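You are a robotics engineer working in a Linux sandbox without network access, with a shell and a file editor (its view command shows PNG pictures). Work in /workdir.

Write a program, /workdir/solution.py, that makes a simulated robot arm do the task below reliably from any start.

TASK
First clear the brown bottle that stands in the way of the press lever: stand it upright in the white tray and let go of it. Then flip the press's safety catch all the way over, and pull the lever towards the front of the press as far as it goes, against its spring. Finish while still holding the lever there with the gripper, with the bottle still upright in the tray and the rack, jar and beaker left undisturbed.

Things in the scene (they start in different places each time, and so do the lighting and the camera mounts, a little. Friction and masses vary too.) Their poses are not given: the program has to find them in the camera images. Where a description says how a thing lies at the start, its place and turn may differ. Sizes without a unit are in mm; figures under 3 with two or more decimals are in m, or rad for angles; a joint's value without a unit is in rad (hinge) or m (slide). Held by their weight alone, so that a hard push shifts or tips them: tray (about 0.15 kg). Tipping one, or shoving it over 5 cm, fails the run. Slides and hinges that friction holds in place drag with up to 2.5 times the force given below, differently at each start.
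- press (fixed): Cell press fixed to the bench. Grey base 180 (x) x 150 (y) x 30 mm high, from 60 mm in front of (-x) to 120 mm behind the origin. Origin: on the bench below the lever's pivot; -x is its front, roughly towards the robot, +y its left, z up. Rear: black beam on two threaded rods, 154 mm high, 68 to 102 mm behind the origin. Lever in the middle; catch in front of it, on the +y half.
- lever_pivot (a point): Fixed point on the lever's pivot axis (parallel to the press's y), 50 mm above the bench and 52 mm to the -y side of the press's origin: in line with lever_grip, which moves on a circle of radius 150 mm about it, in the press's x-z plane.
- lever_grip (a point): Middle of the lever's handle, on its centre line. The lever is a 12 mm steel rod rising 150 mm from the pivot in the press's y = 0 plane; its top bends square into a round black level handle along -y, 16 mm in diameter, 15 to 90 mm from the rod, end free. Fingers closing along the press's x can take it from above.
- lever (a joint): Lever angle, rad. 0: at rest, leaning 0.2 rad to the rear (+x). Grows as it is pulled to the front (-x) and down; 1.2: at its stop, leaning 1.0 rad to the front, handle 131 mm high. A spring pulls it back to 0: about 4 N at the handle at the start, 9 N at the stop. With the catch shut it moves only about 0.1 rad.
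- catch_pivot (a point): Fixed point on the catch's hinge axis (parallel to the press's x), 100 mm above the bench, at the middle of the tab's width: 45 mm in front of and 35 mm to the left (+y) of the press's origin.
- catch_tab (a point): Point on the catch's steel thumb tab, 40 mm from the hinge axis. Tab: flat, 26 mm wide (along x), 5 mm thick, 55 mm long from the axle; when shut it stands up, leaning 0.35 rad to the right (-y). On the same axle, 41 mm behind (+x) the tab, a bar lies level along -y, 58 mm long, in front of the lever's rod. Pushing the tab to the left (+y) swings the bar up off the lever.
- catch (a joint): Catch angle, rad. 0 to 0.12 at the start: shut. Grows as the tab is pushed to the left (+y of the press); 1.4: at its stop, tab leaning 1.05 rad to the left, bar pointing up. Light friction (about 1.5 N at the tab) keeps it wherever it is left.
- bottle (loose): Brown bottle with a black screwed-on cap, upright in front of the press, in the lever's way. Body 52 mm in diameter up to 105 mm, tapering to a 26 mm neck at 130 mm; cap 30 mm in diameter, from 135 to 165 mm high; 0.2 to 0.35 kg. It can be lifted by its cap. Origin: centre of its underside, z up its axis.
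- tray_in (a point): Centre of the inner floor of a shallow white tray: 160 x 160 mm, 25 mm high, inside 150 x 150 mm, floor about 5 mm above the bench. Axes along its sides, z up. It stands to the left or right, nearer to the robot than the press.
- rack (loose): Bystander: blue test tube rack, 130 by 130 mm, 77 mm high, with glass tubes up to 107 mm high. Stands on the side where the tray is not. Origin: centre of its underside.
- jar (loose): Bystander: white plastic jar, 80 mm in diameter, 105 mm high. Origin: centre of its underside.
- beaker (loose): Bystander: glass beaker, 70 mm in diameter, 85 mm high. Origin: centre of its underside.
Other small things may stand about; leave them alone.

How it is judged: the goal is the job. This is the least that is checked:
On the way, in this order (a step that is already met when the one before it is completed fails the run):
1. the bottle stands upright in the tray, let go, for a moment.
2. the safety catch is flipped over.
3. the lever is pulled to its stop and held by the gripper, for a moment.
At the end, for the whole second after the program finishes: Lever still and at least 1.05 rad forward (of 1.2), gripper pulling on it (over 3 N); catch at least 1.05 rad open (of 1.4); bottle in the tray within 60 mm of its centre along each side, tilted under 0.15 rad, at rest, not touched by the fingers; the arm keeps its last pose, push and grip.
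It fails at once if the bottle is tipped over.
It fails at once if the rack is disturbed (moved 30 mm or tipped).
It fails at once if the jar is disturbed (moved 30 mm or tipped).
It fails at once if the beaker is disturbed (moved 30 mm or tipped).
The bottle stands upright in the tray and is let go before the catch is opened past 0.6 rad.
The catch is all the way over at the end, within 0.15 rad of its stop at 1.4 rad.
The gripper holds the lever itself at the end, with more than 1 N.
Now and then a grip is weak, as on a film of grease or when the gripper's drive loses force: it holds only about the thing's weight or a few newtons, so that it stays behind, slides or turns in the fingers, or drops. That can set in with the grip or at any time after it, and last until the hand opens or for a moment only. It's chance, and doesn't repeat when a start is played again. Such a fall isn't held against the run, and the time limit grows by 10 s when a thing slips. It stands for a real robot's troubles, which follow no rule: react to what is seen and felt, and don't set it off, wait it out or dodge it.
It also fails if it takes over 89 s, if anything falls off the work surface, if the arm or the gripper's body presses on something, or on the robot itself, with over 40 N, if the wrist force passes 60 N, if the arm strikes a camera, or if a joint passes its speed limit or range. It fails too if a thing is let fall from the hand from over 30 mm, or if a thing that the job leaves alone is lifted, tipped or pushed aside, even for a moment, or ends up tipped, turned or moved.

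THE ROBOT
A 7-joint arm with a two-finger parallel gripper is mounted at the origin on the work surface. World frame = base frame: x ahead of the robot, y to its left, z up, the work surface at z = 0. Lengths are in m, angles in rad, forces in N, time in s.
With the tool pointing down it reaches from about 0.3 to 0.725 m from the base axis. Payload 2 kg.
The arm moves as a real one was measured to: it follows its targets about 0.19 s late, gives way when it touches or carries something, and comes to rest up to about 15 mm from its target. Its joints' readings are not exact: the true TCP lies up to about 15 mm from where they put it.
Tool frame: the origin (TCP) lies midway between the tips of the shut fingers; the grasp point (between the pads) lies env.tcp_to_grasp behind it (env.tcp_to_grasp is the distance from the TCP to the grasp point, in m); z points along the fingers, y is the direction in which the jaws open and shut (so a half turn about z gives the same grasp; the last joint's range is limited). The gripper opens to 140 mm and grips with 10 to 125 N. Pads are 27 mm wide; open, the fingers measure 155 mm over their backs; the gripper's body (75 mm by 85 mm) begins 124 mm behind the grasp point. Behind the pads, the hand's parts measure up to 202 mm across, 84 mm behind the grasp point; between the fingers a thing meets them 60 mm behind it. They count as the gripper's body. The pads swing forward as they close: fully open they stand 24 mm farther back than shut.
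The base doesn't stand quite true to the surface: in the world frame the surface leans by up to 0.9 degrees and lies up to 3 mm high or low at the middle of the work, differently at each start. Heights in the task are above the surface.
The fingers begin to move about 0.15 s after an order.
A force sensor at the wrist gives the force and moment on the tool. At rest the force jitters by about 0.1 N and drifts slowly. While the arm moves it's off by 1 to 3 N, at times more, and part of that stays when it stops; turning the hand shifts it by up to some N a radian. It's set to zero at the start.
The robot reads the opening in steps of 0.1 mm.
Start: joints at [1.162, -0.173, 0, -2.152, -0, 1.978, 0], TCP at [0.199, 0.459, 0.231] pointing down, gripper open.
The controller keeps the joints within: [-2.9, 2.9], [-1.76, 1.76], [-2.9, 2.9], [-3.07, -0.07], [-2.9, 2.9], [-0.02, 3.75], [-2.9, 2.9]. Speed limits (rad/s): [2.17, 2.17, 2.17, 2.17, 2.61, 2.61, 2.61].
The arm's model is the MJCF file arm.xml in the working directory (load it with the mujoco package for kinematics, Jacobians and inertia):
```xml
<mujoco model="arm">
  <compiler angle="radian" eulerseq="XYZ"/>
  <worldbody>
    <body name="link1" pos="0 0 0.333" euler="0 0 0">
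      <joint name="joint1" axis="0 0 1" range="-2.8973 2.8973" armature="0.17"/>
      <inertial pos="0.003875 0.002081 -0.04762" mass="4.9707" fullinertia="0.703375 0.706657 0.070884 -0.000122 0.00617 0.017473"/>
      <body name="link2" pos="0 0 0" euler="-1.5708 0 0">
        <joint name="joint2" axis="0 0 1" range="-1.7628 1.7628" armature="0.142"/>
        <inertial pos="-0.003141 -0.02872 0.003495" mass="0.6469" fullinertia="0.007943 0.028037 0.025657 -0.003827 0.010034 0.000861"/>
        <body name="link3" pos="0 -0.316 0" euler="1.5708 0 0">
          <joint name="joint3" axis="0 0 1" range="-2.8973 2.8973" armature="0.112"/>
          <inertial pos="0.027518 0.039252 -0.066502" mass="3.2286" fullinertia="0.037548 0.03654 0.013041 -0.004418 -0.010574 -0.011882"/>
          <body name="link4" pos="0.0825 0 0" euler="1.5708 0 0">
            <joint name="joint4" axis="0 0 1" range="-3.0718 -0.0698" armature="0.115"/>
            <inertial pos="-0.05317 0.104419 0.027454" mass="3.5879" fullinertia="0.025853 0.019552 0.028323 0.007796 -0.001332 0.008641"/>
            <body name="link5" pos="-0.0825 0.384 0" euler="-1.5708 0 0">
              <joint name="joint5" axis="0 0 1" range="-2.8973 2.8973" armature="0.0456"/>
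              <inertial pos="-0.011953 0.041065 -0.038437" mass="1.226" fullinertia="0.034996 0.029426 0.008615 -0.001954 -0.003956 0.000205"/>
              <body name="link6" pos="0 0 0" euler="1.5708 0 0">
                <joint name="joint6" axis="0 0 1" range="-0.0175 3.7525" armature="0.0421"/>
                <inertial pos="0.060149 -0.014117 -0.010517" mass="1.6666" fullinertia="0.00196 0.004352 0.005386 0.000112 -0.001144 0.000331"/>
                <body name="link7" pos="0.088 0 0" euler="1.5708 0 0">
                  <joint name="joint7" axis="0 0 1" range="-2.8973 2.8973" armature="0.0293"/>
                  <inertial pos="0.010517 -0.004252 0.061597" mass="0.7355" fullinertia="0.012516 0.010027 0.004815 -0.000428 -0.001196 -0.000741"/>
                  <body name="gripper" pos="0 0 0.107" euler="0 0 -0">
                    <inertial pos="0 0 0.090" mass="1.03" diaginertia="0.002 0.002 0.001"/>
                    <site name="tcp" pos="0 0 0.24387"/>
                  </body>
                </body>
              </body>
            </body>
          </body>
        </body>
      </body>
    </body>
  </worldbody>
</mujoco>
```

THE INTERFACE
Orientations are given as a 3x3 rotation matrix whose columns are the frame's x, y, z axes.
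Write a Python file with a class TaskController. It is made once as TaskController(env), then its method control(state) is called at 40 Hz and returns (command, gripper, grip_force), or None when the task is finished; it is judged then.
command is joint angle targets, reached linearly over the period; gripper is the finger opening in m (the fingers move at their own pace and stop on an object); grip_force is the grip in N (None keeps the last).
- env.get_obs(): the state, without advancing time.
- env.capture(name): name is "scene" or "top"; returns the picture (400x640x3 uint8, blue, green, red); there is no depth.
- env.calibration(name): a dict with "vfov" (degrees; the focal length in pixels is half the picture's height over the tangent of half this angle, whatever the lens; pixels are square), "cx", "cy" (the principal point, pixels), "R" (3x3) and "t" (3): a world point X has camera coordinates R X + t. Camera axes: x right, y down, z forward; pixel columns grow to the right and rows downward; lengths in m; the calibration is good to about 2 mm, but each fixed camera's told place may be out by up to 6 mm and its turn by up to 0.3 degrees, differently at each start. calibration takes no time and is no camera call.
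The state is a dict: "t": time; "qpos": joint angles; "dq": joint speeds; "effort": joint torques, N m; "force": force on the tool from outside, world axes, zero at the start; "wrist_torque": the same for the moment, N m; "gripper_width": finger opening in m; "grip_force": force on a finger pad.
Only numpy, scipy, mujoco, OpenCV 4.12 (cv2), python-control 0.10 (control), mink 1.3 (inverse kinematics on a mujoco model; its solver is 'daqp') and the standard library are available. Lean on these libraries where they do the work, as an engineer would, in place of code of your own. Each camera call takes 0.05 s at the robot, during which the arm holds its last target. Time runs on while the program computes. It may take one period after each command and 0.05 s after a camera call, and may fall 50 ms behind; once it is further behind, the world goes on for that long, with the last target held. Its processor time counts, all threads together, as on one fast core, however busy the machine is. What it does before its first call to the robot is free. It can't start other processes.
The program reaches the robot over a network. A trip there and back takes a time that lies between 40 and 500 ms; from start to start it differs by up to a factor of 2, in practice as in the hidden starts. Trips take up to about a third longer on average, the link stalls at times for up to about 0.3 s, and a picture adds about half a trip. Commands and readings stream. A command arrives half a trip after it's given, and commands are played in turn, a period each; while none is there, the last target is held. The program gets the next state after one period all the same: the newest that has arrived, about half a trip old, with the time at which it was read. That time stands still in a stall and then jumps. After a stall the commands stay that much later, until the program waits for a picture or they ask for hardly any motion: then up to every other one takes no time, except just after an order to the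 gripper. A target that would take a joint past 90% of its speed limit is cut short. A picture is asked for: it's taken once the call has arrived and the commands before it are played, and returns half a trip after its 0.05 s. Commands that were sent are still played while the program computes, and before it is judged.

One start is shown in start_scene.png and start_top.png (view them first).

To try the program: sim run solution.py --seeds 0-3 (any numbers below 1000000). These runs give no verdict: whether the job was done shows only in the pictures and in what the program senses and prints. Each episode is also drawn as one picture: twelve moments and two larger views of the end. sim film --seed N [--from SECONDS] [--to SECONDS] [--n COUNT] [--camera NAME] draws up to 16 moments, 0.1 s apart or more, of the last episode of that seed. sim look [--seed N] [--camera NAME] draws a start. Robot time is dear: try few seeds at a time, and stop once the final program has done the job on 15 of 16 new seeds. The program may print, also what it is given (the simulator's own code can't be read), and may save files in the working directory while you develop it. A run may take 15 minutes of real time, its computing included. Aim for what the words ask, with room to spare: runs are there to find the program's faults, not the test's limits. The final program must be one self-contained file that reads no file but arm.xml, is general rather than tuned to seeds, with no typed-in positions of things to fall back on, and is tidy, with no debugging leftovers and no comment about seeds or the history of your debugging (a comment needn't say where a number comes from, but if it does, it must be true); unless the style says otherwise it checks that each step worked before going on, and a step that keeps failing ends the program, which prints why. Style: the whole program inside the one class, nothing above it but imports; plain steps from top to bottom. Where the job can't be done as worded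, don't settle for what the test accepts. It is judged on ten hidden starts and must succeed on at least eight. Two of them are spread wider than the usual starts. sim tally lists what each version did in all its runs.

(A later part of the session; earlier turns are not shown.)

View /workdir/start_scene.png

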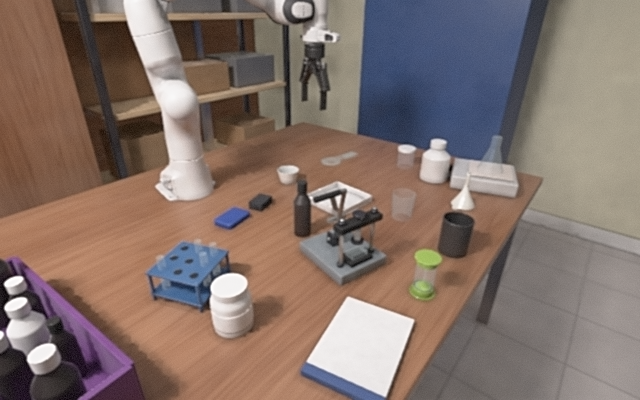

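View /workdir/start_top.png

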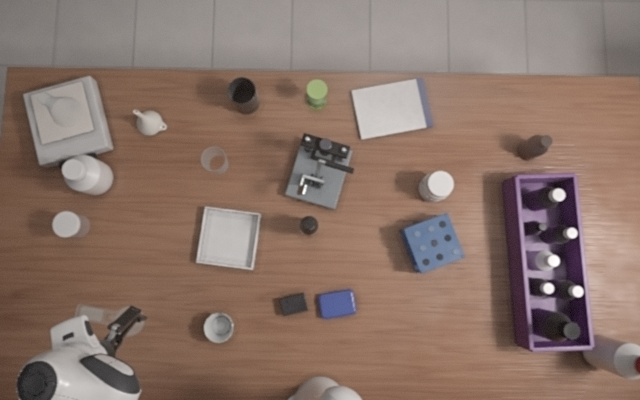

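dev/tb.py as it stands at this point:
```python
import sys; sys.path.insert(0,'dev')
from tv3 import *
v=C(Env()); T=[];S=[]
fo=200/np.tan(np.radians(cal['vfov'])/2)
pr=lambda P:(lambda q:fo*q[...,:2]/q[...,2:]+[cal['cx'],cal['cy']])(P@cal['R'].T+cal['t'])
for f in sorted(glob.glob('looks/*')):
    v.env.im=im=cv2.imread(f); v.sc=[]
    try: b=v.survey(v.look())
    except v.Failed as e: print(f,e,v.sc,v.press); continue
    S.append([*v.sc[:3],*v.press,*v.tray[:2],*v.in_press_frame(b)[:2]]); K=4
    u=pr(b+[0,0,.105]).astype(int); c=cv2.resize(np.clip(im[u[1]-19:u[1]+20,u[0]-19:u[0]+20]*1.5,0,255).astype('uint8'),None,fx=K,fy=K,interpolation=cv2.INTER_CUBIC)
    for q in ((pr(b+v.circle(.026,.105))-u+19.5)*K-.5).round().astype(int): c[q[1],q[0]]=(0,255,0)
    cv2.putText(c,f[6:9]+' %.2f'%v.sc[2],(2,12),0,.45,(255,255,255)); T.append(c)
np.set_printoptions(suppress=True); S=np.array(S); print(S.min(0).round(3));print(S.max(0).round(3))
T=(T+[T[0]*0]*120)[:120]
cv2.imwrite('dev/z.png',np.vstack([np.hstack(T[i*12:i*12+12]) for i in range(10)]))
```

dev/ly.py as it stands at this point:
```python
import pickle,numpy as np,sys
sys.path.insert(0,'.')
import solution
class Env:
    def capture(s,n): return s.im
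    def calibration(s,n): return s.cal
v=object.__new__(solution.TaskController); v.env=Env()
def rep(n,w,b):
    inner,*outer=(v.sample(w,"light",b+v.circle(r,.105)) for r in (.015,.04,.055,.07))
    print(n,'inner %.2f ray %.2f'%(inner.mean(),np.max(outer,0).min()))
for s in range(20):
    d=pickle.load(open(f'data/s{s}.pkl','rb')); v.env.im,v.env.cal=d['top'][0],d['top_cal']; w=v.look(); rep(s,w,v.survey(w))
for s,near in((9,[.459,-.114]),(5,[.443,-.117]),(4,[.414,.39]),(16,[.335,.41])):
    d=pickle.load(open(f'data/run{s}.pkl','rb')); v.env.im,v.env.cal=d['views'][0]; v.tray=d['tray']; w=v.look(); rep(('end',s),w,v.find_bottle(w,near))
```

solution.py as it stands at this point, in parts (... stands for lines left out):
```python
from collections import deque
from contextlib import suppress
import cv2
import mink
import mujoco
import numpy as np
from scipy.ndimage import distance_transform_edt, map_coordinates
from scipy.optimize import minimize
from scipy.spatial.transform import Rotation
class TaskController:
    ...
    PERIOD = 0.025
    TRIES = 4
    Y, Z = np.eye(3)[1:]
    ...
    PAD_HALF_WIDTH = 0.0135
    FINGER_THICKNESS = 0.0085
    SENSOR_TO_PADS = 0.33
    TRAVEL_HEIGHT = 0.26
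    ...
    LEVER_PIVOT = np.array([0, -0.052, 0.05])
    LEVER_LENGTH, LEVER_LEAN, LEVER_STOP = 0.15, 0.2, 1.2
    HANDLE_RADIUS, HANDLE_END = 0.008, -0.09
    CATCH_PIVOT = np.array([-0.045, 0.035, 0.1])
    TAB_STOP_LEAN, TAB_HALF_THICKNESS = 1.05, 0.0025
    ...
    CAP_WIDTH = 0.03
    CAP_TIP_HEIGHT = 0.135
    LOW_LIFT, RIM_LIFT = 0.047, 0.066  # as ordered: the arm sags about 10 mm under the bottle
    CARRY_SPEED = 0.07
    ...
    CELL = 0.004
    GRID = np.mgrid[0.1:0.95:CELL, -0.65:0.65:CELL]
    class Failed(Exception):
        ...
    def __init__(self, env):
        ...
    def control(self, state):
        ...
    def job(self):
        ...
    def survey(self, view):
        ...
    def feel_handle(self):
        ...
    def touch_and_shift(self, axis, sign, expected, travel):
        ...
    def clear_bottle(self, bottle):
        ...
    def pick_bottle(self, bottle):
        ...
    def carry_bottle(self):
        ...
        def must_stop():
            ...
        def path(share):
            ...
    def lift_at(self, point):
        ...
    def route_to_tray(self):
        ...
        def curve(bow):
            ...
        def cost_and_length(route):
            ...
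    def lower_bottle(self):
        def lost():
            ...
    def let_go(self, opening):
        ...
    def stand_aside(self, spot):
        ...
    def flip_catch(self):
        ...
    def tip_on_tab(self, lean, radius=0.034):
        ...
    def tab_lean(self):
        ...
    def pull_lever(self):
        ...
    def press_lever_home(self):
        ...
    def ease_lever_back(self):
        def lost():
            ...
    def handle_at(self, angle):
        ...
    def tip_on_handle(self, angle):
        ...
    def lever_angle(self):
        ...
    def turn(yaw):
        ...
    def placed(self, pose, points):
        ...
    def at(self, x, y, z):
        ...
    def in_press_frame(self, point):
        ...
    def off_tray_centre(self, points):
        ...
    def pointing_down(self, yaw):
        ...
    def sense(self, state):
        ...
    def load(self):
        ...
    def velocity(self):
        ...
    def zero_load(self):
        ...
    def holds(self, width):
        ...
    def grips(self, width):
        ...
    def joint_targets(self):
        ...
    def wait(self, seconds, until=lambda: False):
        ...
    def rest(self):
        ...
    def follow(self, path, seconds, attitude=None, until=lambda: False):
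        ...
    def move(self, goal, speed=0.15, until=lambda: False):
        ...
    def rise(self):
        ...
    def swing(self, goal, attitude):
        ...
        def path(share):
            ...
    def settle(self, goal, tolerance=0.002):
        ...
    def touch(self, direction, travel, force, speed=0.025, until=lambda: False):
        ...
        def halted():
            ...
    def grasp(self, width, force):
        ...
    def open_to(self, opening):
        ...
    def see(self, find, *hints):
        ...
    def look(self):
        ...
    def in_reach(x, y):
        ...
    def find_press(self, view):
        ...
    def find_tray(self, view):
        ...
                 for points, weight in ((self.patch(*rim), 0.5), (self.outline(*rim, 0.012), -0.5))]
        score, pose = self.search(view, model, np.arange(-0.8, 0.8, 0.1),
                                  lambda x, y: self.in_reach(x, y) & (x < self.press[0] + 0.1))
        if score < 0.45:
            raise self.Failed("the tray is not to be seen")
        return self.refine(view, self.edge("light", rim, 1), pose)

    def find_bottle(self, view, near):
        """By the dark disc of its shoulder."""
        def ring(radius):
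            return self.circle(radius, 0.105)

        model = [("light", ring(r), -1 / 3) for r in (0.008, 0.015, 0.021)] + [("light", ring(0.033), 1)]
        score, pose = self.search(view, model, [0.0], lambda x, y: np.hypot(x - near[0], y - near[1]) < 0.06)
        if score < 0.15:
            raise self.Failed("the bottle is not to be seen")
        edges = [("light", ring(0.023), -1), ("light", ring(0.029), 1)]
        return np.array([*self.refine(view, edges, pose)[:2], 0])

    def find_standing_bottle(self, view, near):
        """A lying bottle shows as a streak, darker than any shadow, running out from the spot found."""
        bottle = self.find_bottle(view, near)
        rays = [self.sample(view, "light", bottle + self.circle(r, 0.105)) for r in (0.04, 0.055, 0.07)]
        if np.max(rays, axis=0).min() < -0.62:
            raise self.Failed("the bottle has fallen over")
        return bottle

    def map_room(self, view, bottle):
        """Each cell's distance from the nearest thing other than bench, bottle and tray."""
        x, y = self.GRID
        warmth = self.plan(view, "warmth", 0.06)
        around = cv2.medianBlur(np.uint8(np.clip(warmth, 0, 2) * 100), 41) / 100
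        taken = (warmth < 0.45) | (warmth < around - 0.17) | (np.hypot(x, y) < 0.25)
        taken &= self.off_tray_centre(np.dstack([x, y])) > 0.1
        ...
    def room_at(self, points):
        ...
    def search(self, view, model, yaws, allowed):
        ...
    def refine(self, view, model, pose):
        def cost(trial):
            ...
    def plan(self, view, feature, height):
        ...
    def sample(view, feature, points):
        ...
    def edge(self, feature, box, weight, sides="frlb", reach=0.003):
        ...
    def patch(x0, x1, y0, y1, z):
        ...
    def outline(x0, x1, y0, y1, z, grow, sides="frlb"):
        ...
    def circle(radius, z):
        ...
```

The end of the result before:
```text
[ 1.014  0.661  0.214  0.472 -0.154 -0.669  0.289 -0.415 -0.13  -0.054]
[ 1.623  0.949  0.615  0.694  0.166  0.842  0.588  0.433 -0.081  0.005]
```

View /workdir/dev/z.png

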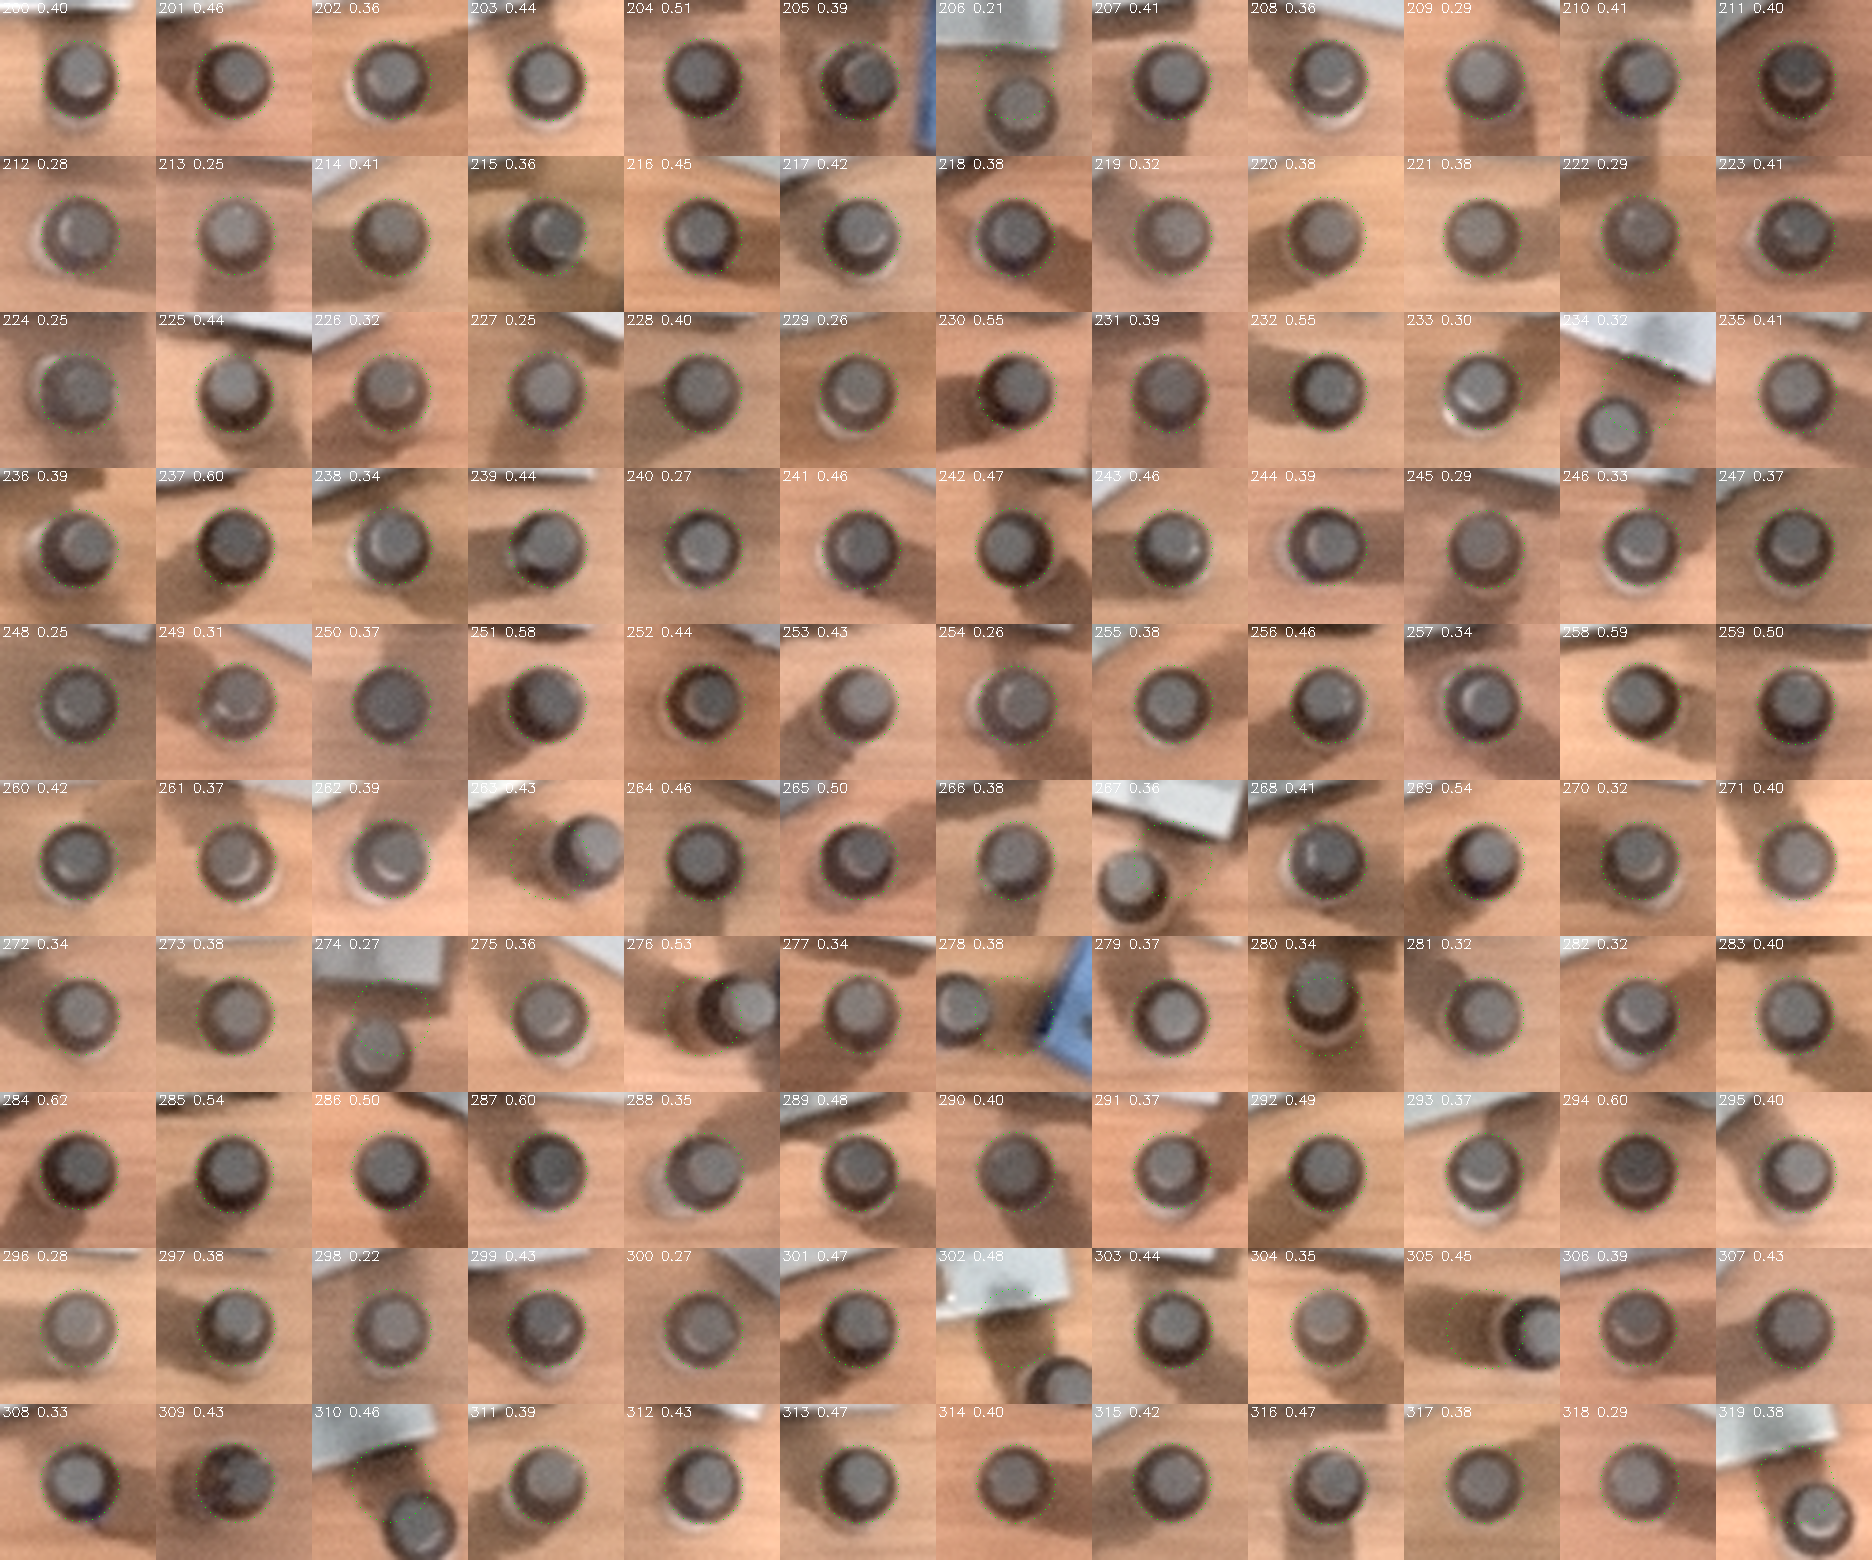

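```bash
cd /workdir; python - <<'E'
exec(open('dev/ed.py').read())
between('    def find_bottle','    def find_standing','''    def find_bottle(self, view, near):
        """By its grey-looking cap and an edge all round its dark shoulder; a shadow has neither."""
        def score(spots):
            def ring(feature, radius, height):
                return self.sample(view, feature, spots[:, None] + self.circle(radius, height))

            step = ring("light", 0.029, 0.105) - ring("light", 0.023, 0.105)
            return np.tanh(step / 0.2).mean(axis=1), ring("grey", 0.007, 0.165).mean(axis=1)

        def around(centre, radius, spacing):
            x, y = np.mgrid[-radius:radius:spacing, -radius:radius:spacing]
            return np.column_stack([centre[0] + x.ravel(), centre[1] + y.ravel(), np.zeros(x.size)])

        spots = around(near, 0.06, 0.002)
        edge, cap = score(spots)
        spots = around(spots[np.argmax(edge + 0.4 * cap)], 0.004, 0.0004)
        edge, _ = score(spots)
        if edge.max() < 0.45:
            raise self.Failed("the bottle is not to be seen standing")
        return spots[edge.argmax()]

''')
save()
t=open('dev/tb.py').read()
t=t.replace("    S.append([","""    w=v.look(); E=lambda sp:np.tanh((v.sample(w,'light',sp[:,None]+v.circle(.029,.105))-v.sample(w,'light',sp[:,None]+v.circle(.023,.105)))/.2).mean(1)+.4*v.sample(w,'grey',sp[:,None]+v.circle(.007,.165)).mean(1)
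    x,y=np.mgrid[-.07:.07:.002,-.07:.07:.002]; m=np.hypot(x,y)>.01; sp=b+np.c_[x[m],y[m],0*x[m]]; e=E(b[None])[0]
    v.sc+=[e-E(sp).max(),e-.4*v.sample(w,'grey',b+v.circle(.007,.165)).mean()]
    S.append([""").replace("v.sc[:3]","v.sc")
open('dev/tb.py','w').write(t)
E
python dev/tb.py; python - <<'E'
import pickle,numpy as np,sys
sys.path.insert(0,'.')
import solution
class Env:
    def capture(s,n): return s.im
    def calibration(s,n): return s.cal
v=object.__new__(solution.TaskController); v.env=Env()
for s in (0,1,2,6,7,8,11,13,14,15,18):
    d=pickle.load(open(f'data/run{s}.pkl','rb')); (w0,n0,_),(w,near,_)=d['views'][:2]; print(s,v.find_bottle(w0,n0).round(4),v.find_standing_bottle(w,near).round(4))
for s,near in((9,[.459,-.114]),(9,[.46,-.16])):
    d=pickle.load(open(f'data/run{s}.pkl','rb')); v.env.im,v.env.cal=d['views'][0]
    try: print(v.find_standing_bottle(v.look(),near))
    except v.Failed as e: print(e)
E
```

View /workdir/dev/z.png

```text
[ 1.014  0.661  0.029  0.51   0.472 -0.154 -0.669  0.289 -0.415 -0.13
 -0.054]
[ 1.623  0.949  0.818  0.987  0.694  0.166  0.842  0.588  0.433 -0.113
 -0.011]
0 [ 0.4656 -0.1077  0.    ] [ 0.4858 -0.3532  0.    ]
1 [ 0.5196 -0.0762  0.    ] [0.4451 0.2602 0.    ]
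2 [ 0.5682 -0.0205  0.    ] [ 0.4918 -0.2981  0.    ]
6 [ 0.4503 -0.0909  0.    ] [ 0.413 -0.259  0.   ]
7 [0.4921 0.0346 0.    ] [0.3869 0.3152 0.    ]
8 [ 0.4605 -0.0248  0.    ] [ 0.4868 -0.1867  0.    ]
11 [0.4561 0.0044 0.    ] [0.5529 0.2647 0.    ]
13 [0.5075 0.0817 0.    ] [0.4311 0.2116 0.    ]
14 [0.5645 0.0328 0.    ] [0.5022 0.21   0.    ]
15 [0.4201 0.0216 0.    ] [0.3827 0.237  0.    ]
18 [0.4484 0.1017 0.    ] [0.3723 0.2323 0.    ]
the bottle is not to be seen standing
the bottle is not to be seen standing
```

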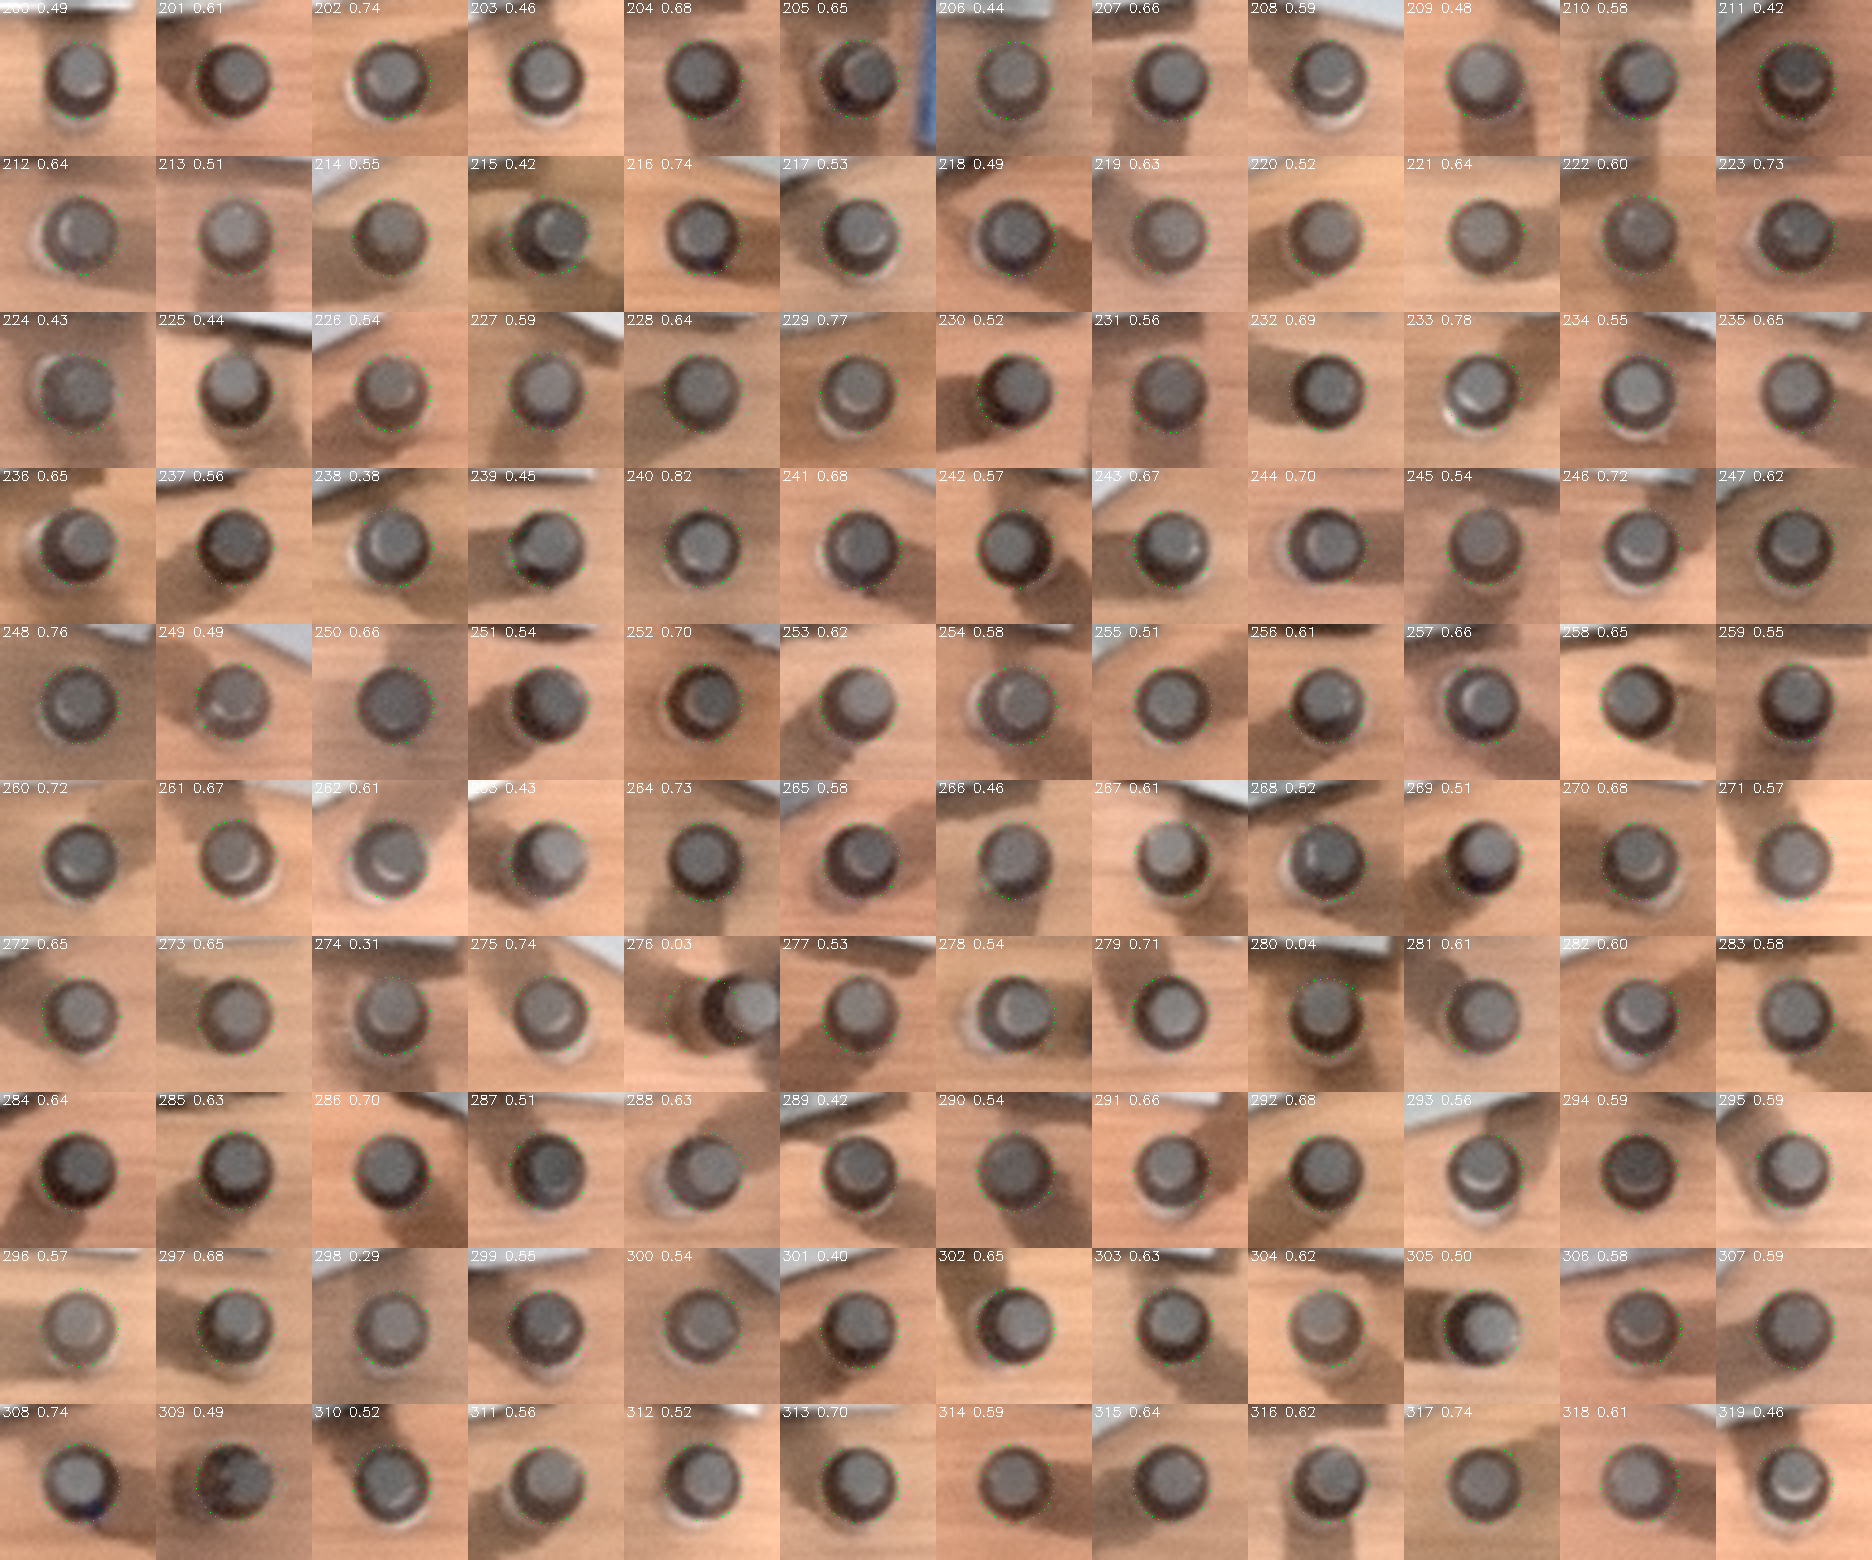

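```bash
cd /workdir; python - <<'E'
exec(open('dev/ed.py').read())
between('    def find_bottle','        def around','''    def find_bottle(self, view, near):
        """By an edge all round its dark shoulder, and a grey cap within; a shadow has neither."""
        def score(spots):
            def ring(feature, radius, height):
                return self.sample(view, feature, spots[:, None] + self.circle(radius, height))

            shoulder = np.tanh((ring("light", 0.029, 0.105) - ring("light", 0.023, 0.105)) / 0.2)
            cap = np.tanh((ring("light", 0.011, 0.165) - ring("light", 0.018, 0.165)) / 0.2).clip(0)
            return shoulder.mean(axis=1), (cap + ring("grey", 0.007, 0.165)).mean(axis=1)

''')
rep('edge + 0.4 * cap','edge + 0.6 * cap')
rep('edge.max() < 0.45','edge.max() < 0.35')
save()
t=open('dev/tb.py').read()
t=t.replace("+.4*v.sample(w,'grey',sp[:,None]+v.circle(.007,.165)).mean(1)","+CAP(v,w,sp)").replace("e-.4*v.sample(w,'grey',b+v.circle(.007,.165)).mean()","e-CAP(v,w,b[None])[0]")
t=t.replace("v=C(Env())","CAP=lambda v,w,sp:.6*(v.sample(w,'grey',sp[:,None]+v.circle(.007,.165))+np.tanh((v.sample(w,'light',sp[:,None]+v.circle(.011,.165))-v.sample(w,'light',sp[:,None]+v.circle(.018,.165)))/.2).clip(0)).mean(1)\nv=C(Env())")
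t=t.replace("print(S.min","print(np.sort(S[:,2])[:8].round(2),np.sort(S[:,3])[:8].round(2));print(S.min")
open('dev/tb.py','w').write(t)
E
python dev/tb.py; cat > dev/tt.py <<'E'
import pickle,numpy as np,sys
sys.path.insert(0,'.')
import solution
class Env:
    def capture(s,n): return s.im
    def calibration(s,n): return s.cal
v=object.__new__(solution.TaskController); v.env=Env()
ed=lambda w,b:np.tanh((v.sample(w,'light',b+v.circle(.029,.105))-v.sample(w,'light',b+v.circle(.023,.105)))/.2).mean().round(2)
for s in (0,1,2,6,7,8,11,13,14,15,18):
    d=pickle.load(open(f'data/run{s}.pkl','rb')); w,near,_=d['views'][1]; b=v.find_standing_bottle(w,near); print(s,b.round(4),ed(w,b))
for s,near in((9,[.459,-.114]),(9,[.46,-.16]),(9,[.48,-.2]),(4,[.414,.39]),(16,[.335,.41]),(5,[.52,-.31])):
    d=pickle.load(open(f'data/run{s}.pkl','rb')); v.env.im,v.env.cal=d['views'][0]; w=v.look()
    try: b=v.find_standing_bottle(w,near); print(s,b.round(4),ed(w,b))
    except v.Failed as e: print(s,e)
E
python dev/tt.py
```

View /workdir/dev/z.png

```text
[0.18 0.27 0.32 0.33 0.38 0.4  0.42 0.42] [0.43 0.51 0.67 0.74 0.77 0.82 0.82 0.83]
[ 1.014  0.661  0.184  0.427  0.472 -0.154 -0.669  0.289 -0.415 -0.13
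 -0.054]
[ 1.623  0.949  1.065  0.987  0.694  0.166  0.842  0.588  0.433 -0.113
 -0.011]
0 [ 0.4858 -0.3532  0.    ] 0.98
1 [0.4451 0.2602 0.    ] 1.0
2 [ 0.4918 -0.2981  0.    ] 0.99
6 [ 0.413 -0.259  0.   ] 0.99
7 [0.3869 0.3152 0.    ] 1.0
8 [ 0.4868 -0.1867  0.    ] 1.0
11 [0.5529 0.2643 0.    ] 0.99
13 [0.4311 0.2116 0.    ] 0.99
14 [0.5022 0.21   0.    ] 1.0
15 [0.3827 0.237  0.    ] 0.99
18 [0.3723 0.2323 0.    ] 1.0
9 the bottle is not to be seen standing
9 the bottle is not to be seen standing
9 the bottle is not to be seen standing
4 [0.4144 0.3848 0.    ] 1.0
16 [0.3334 0.4028 0.    ] 0.99
5 [ 0.522 -0.306  0.   ] 0.99
```

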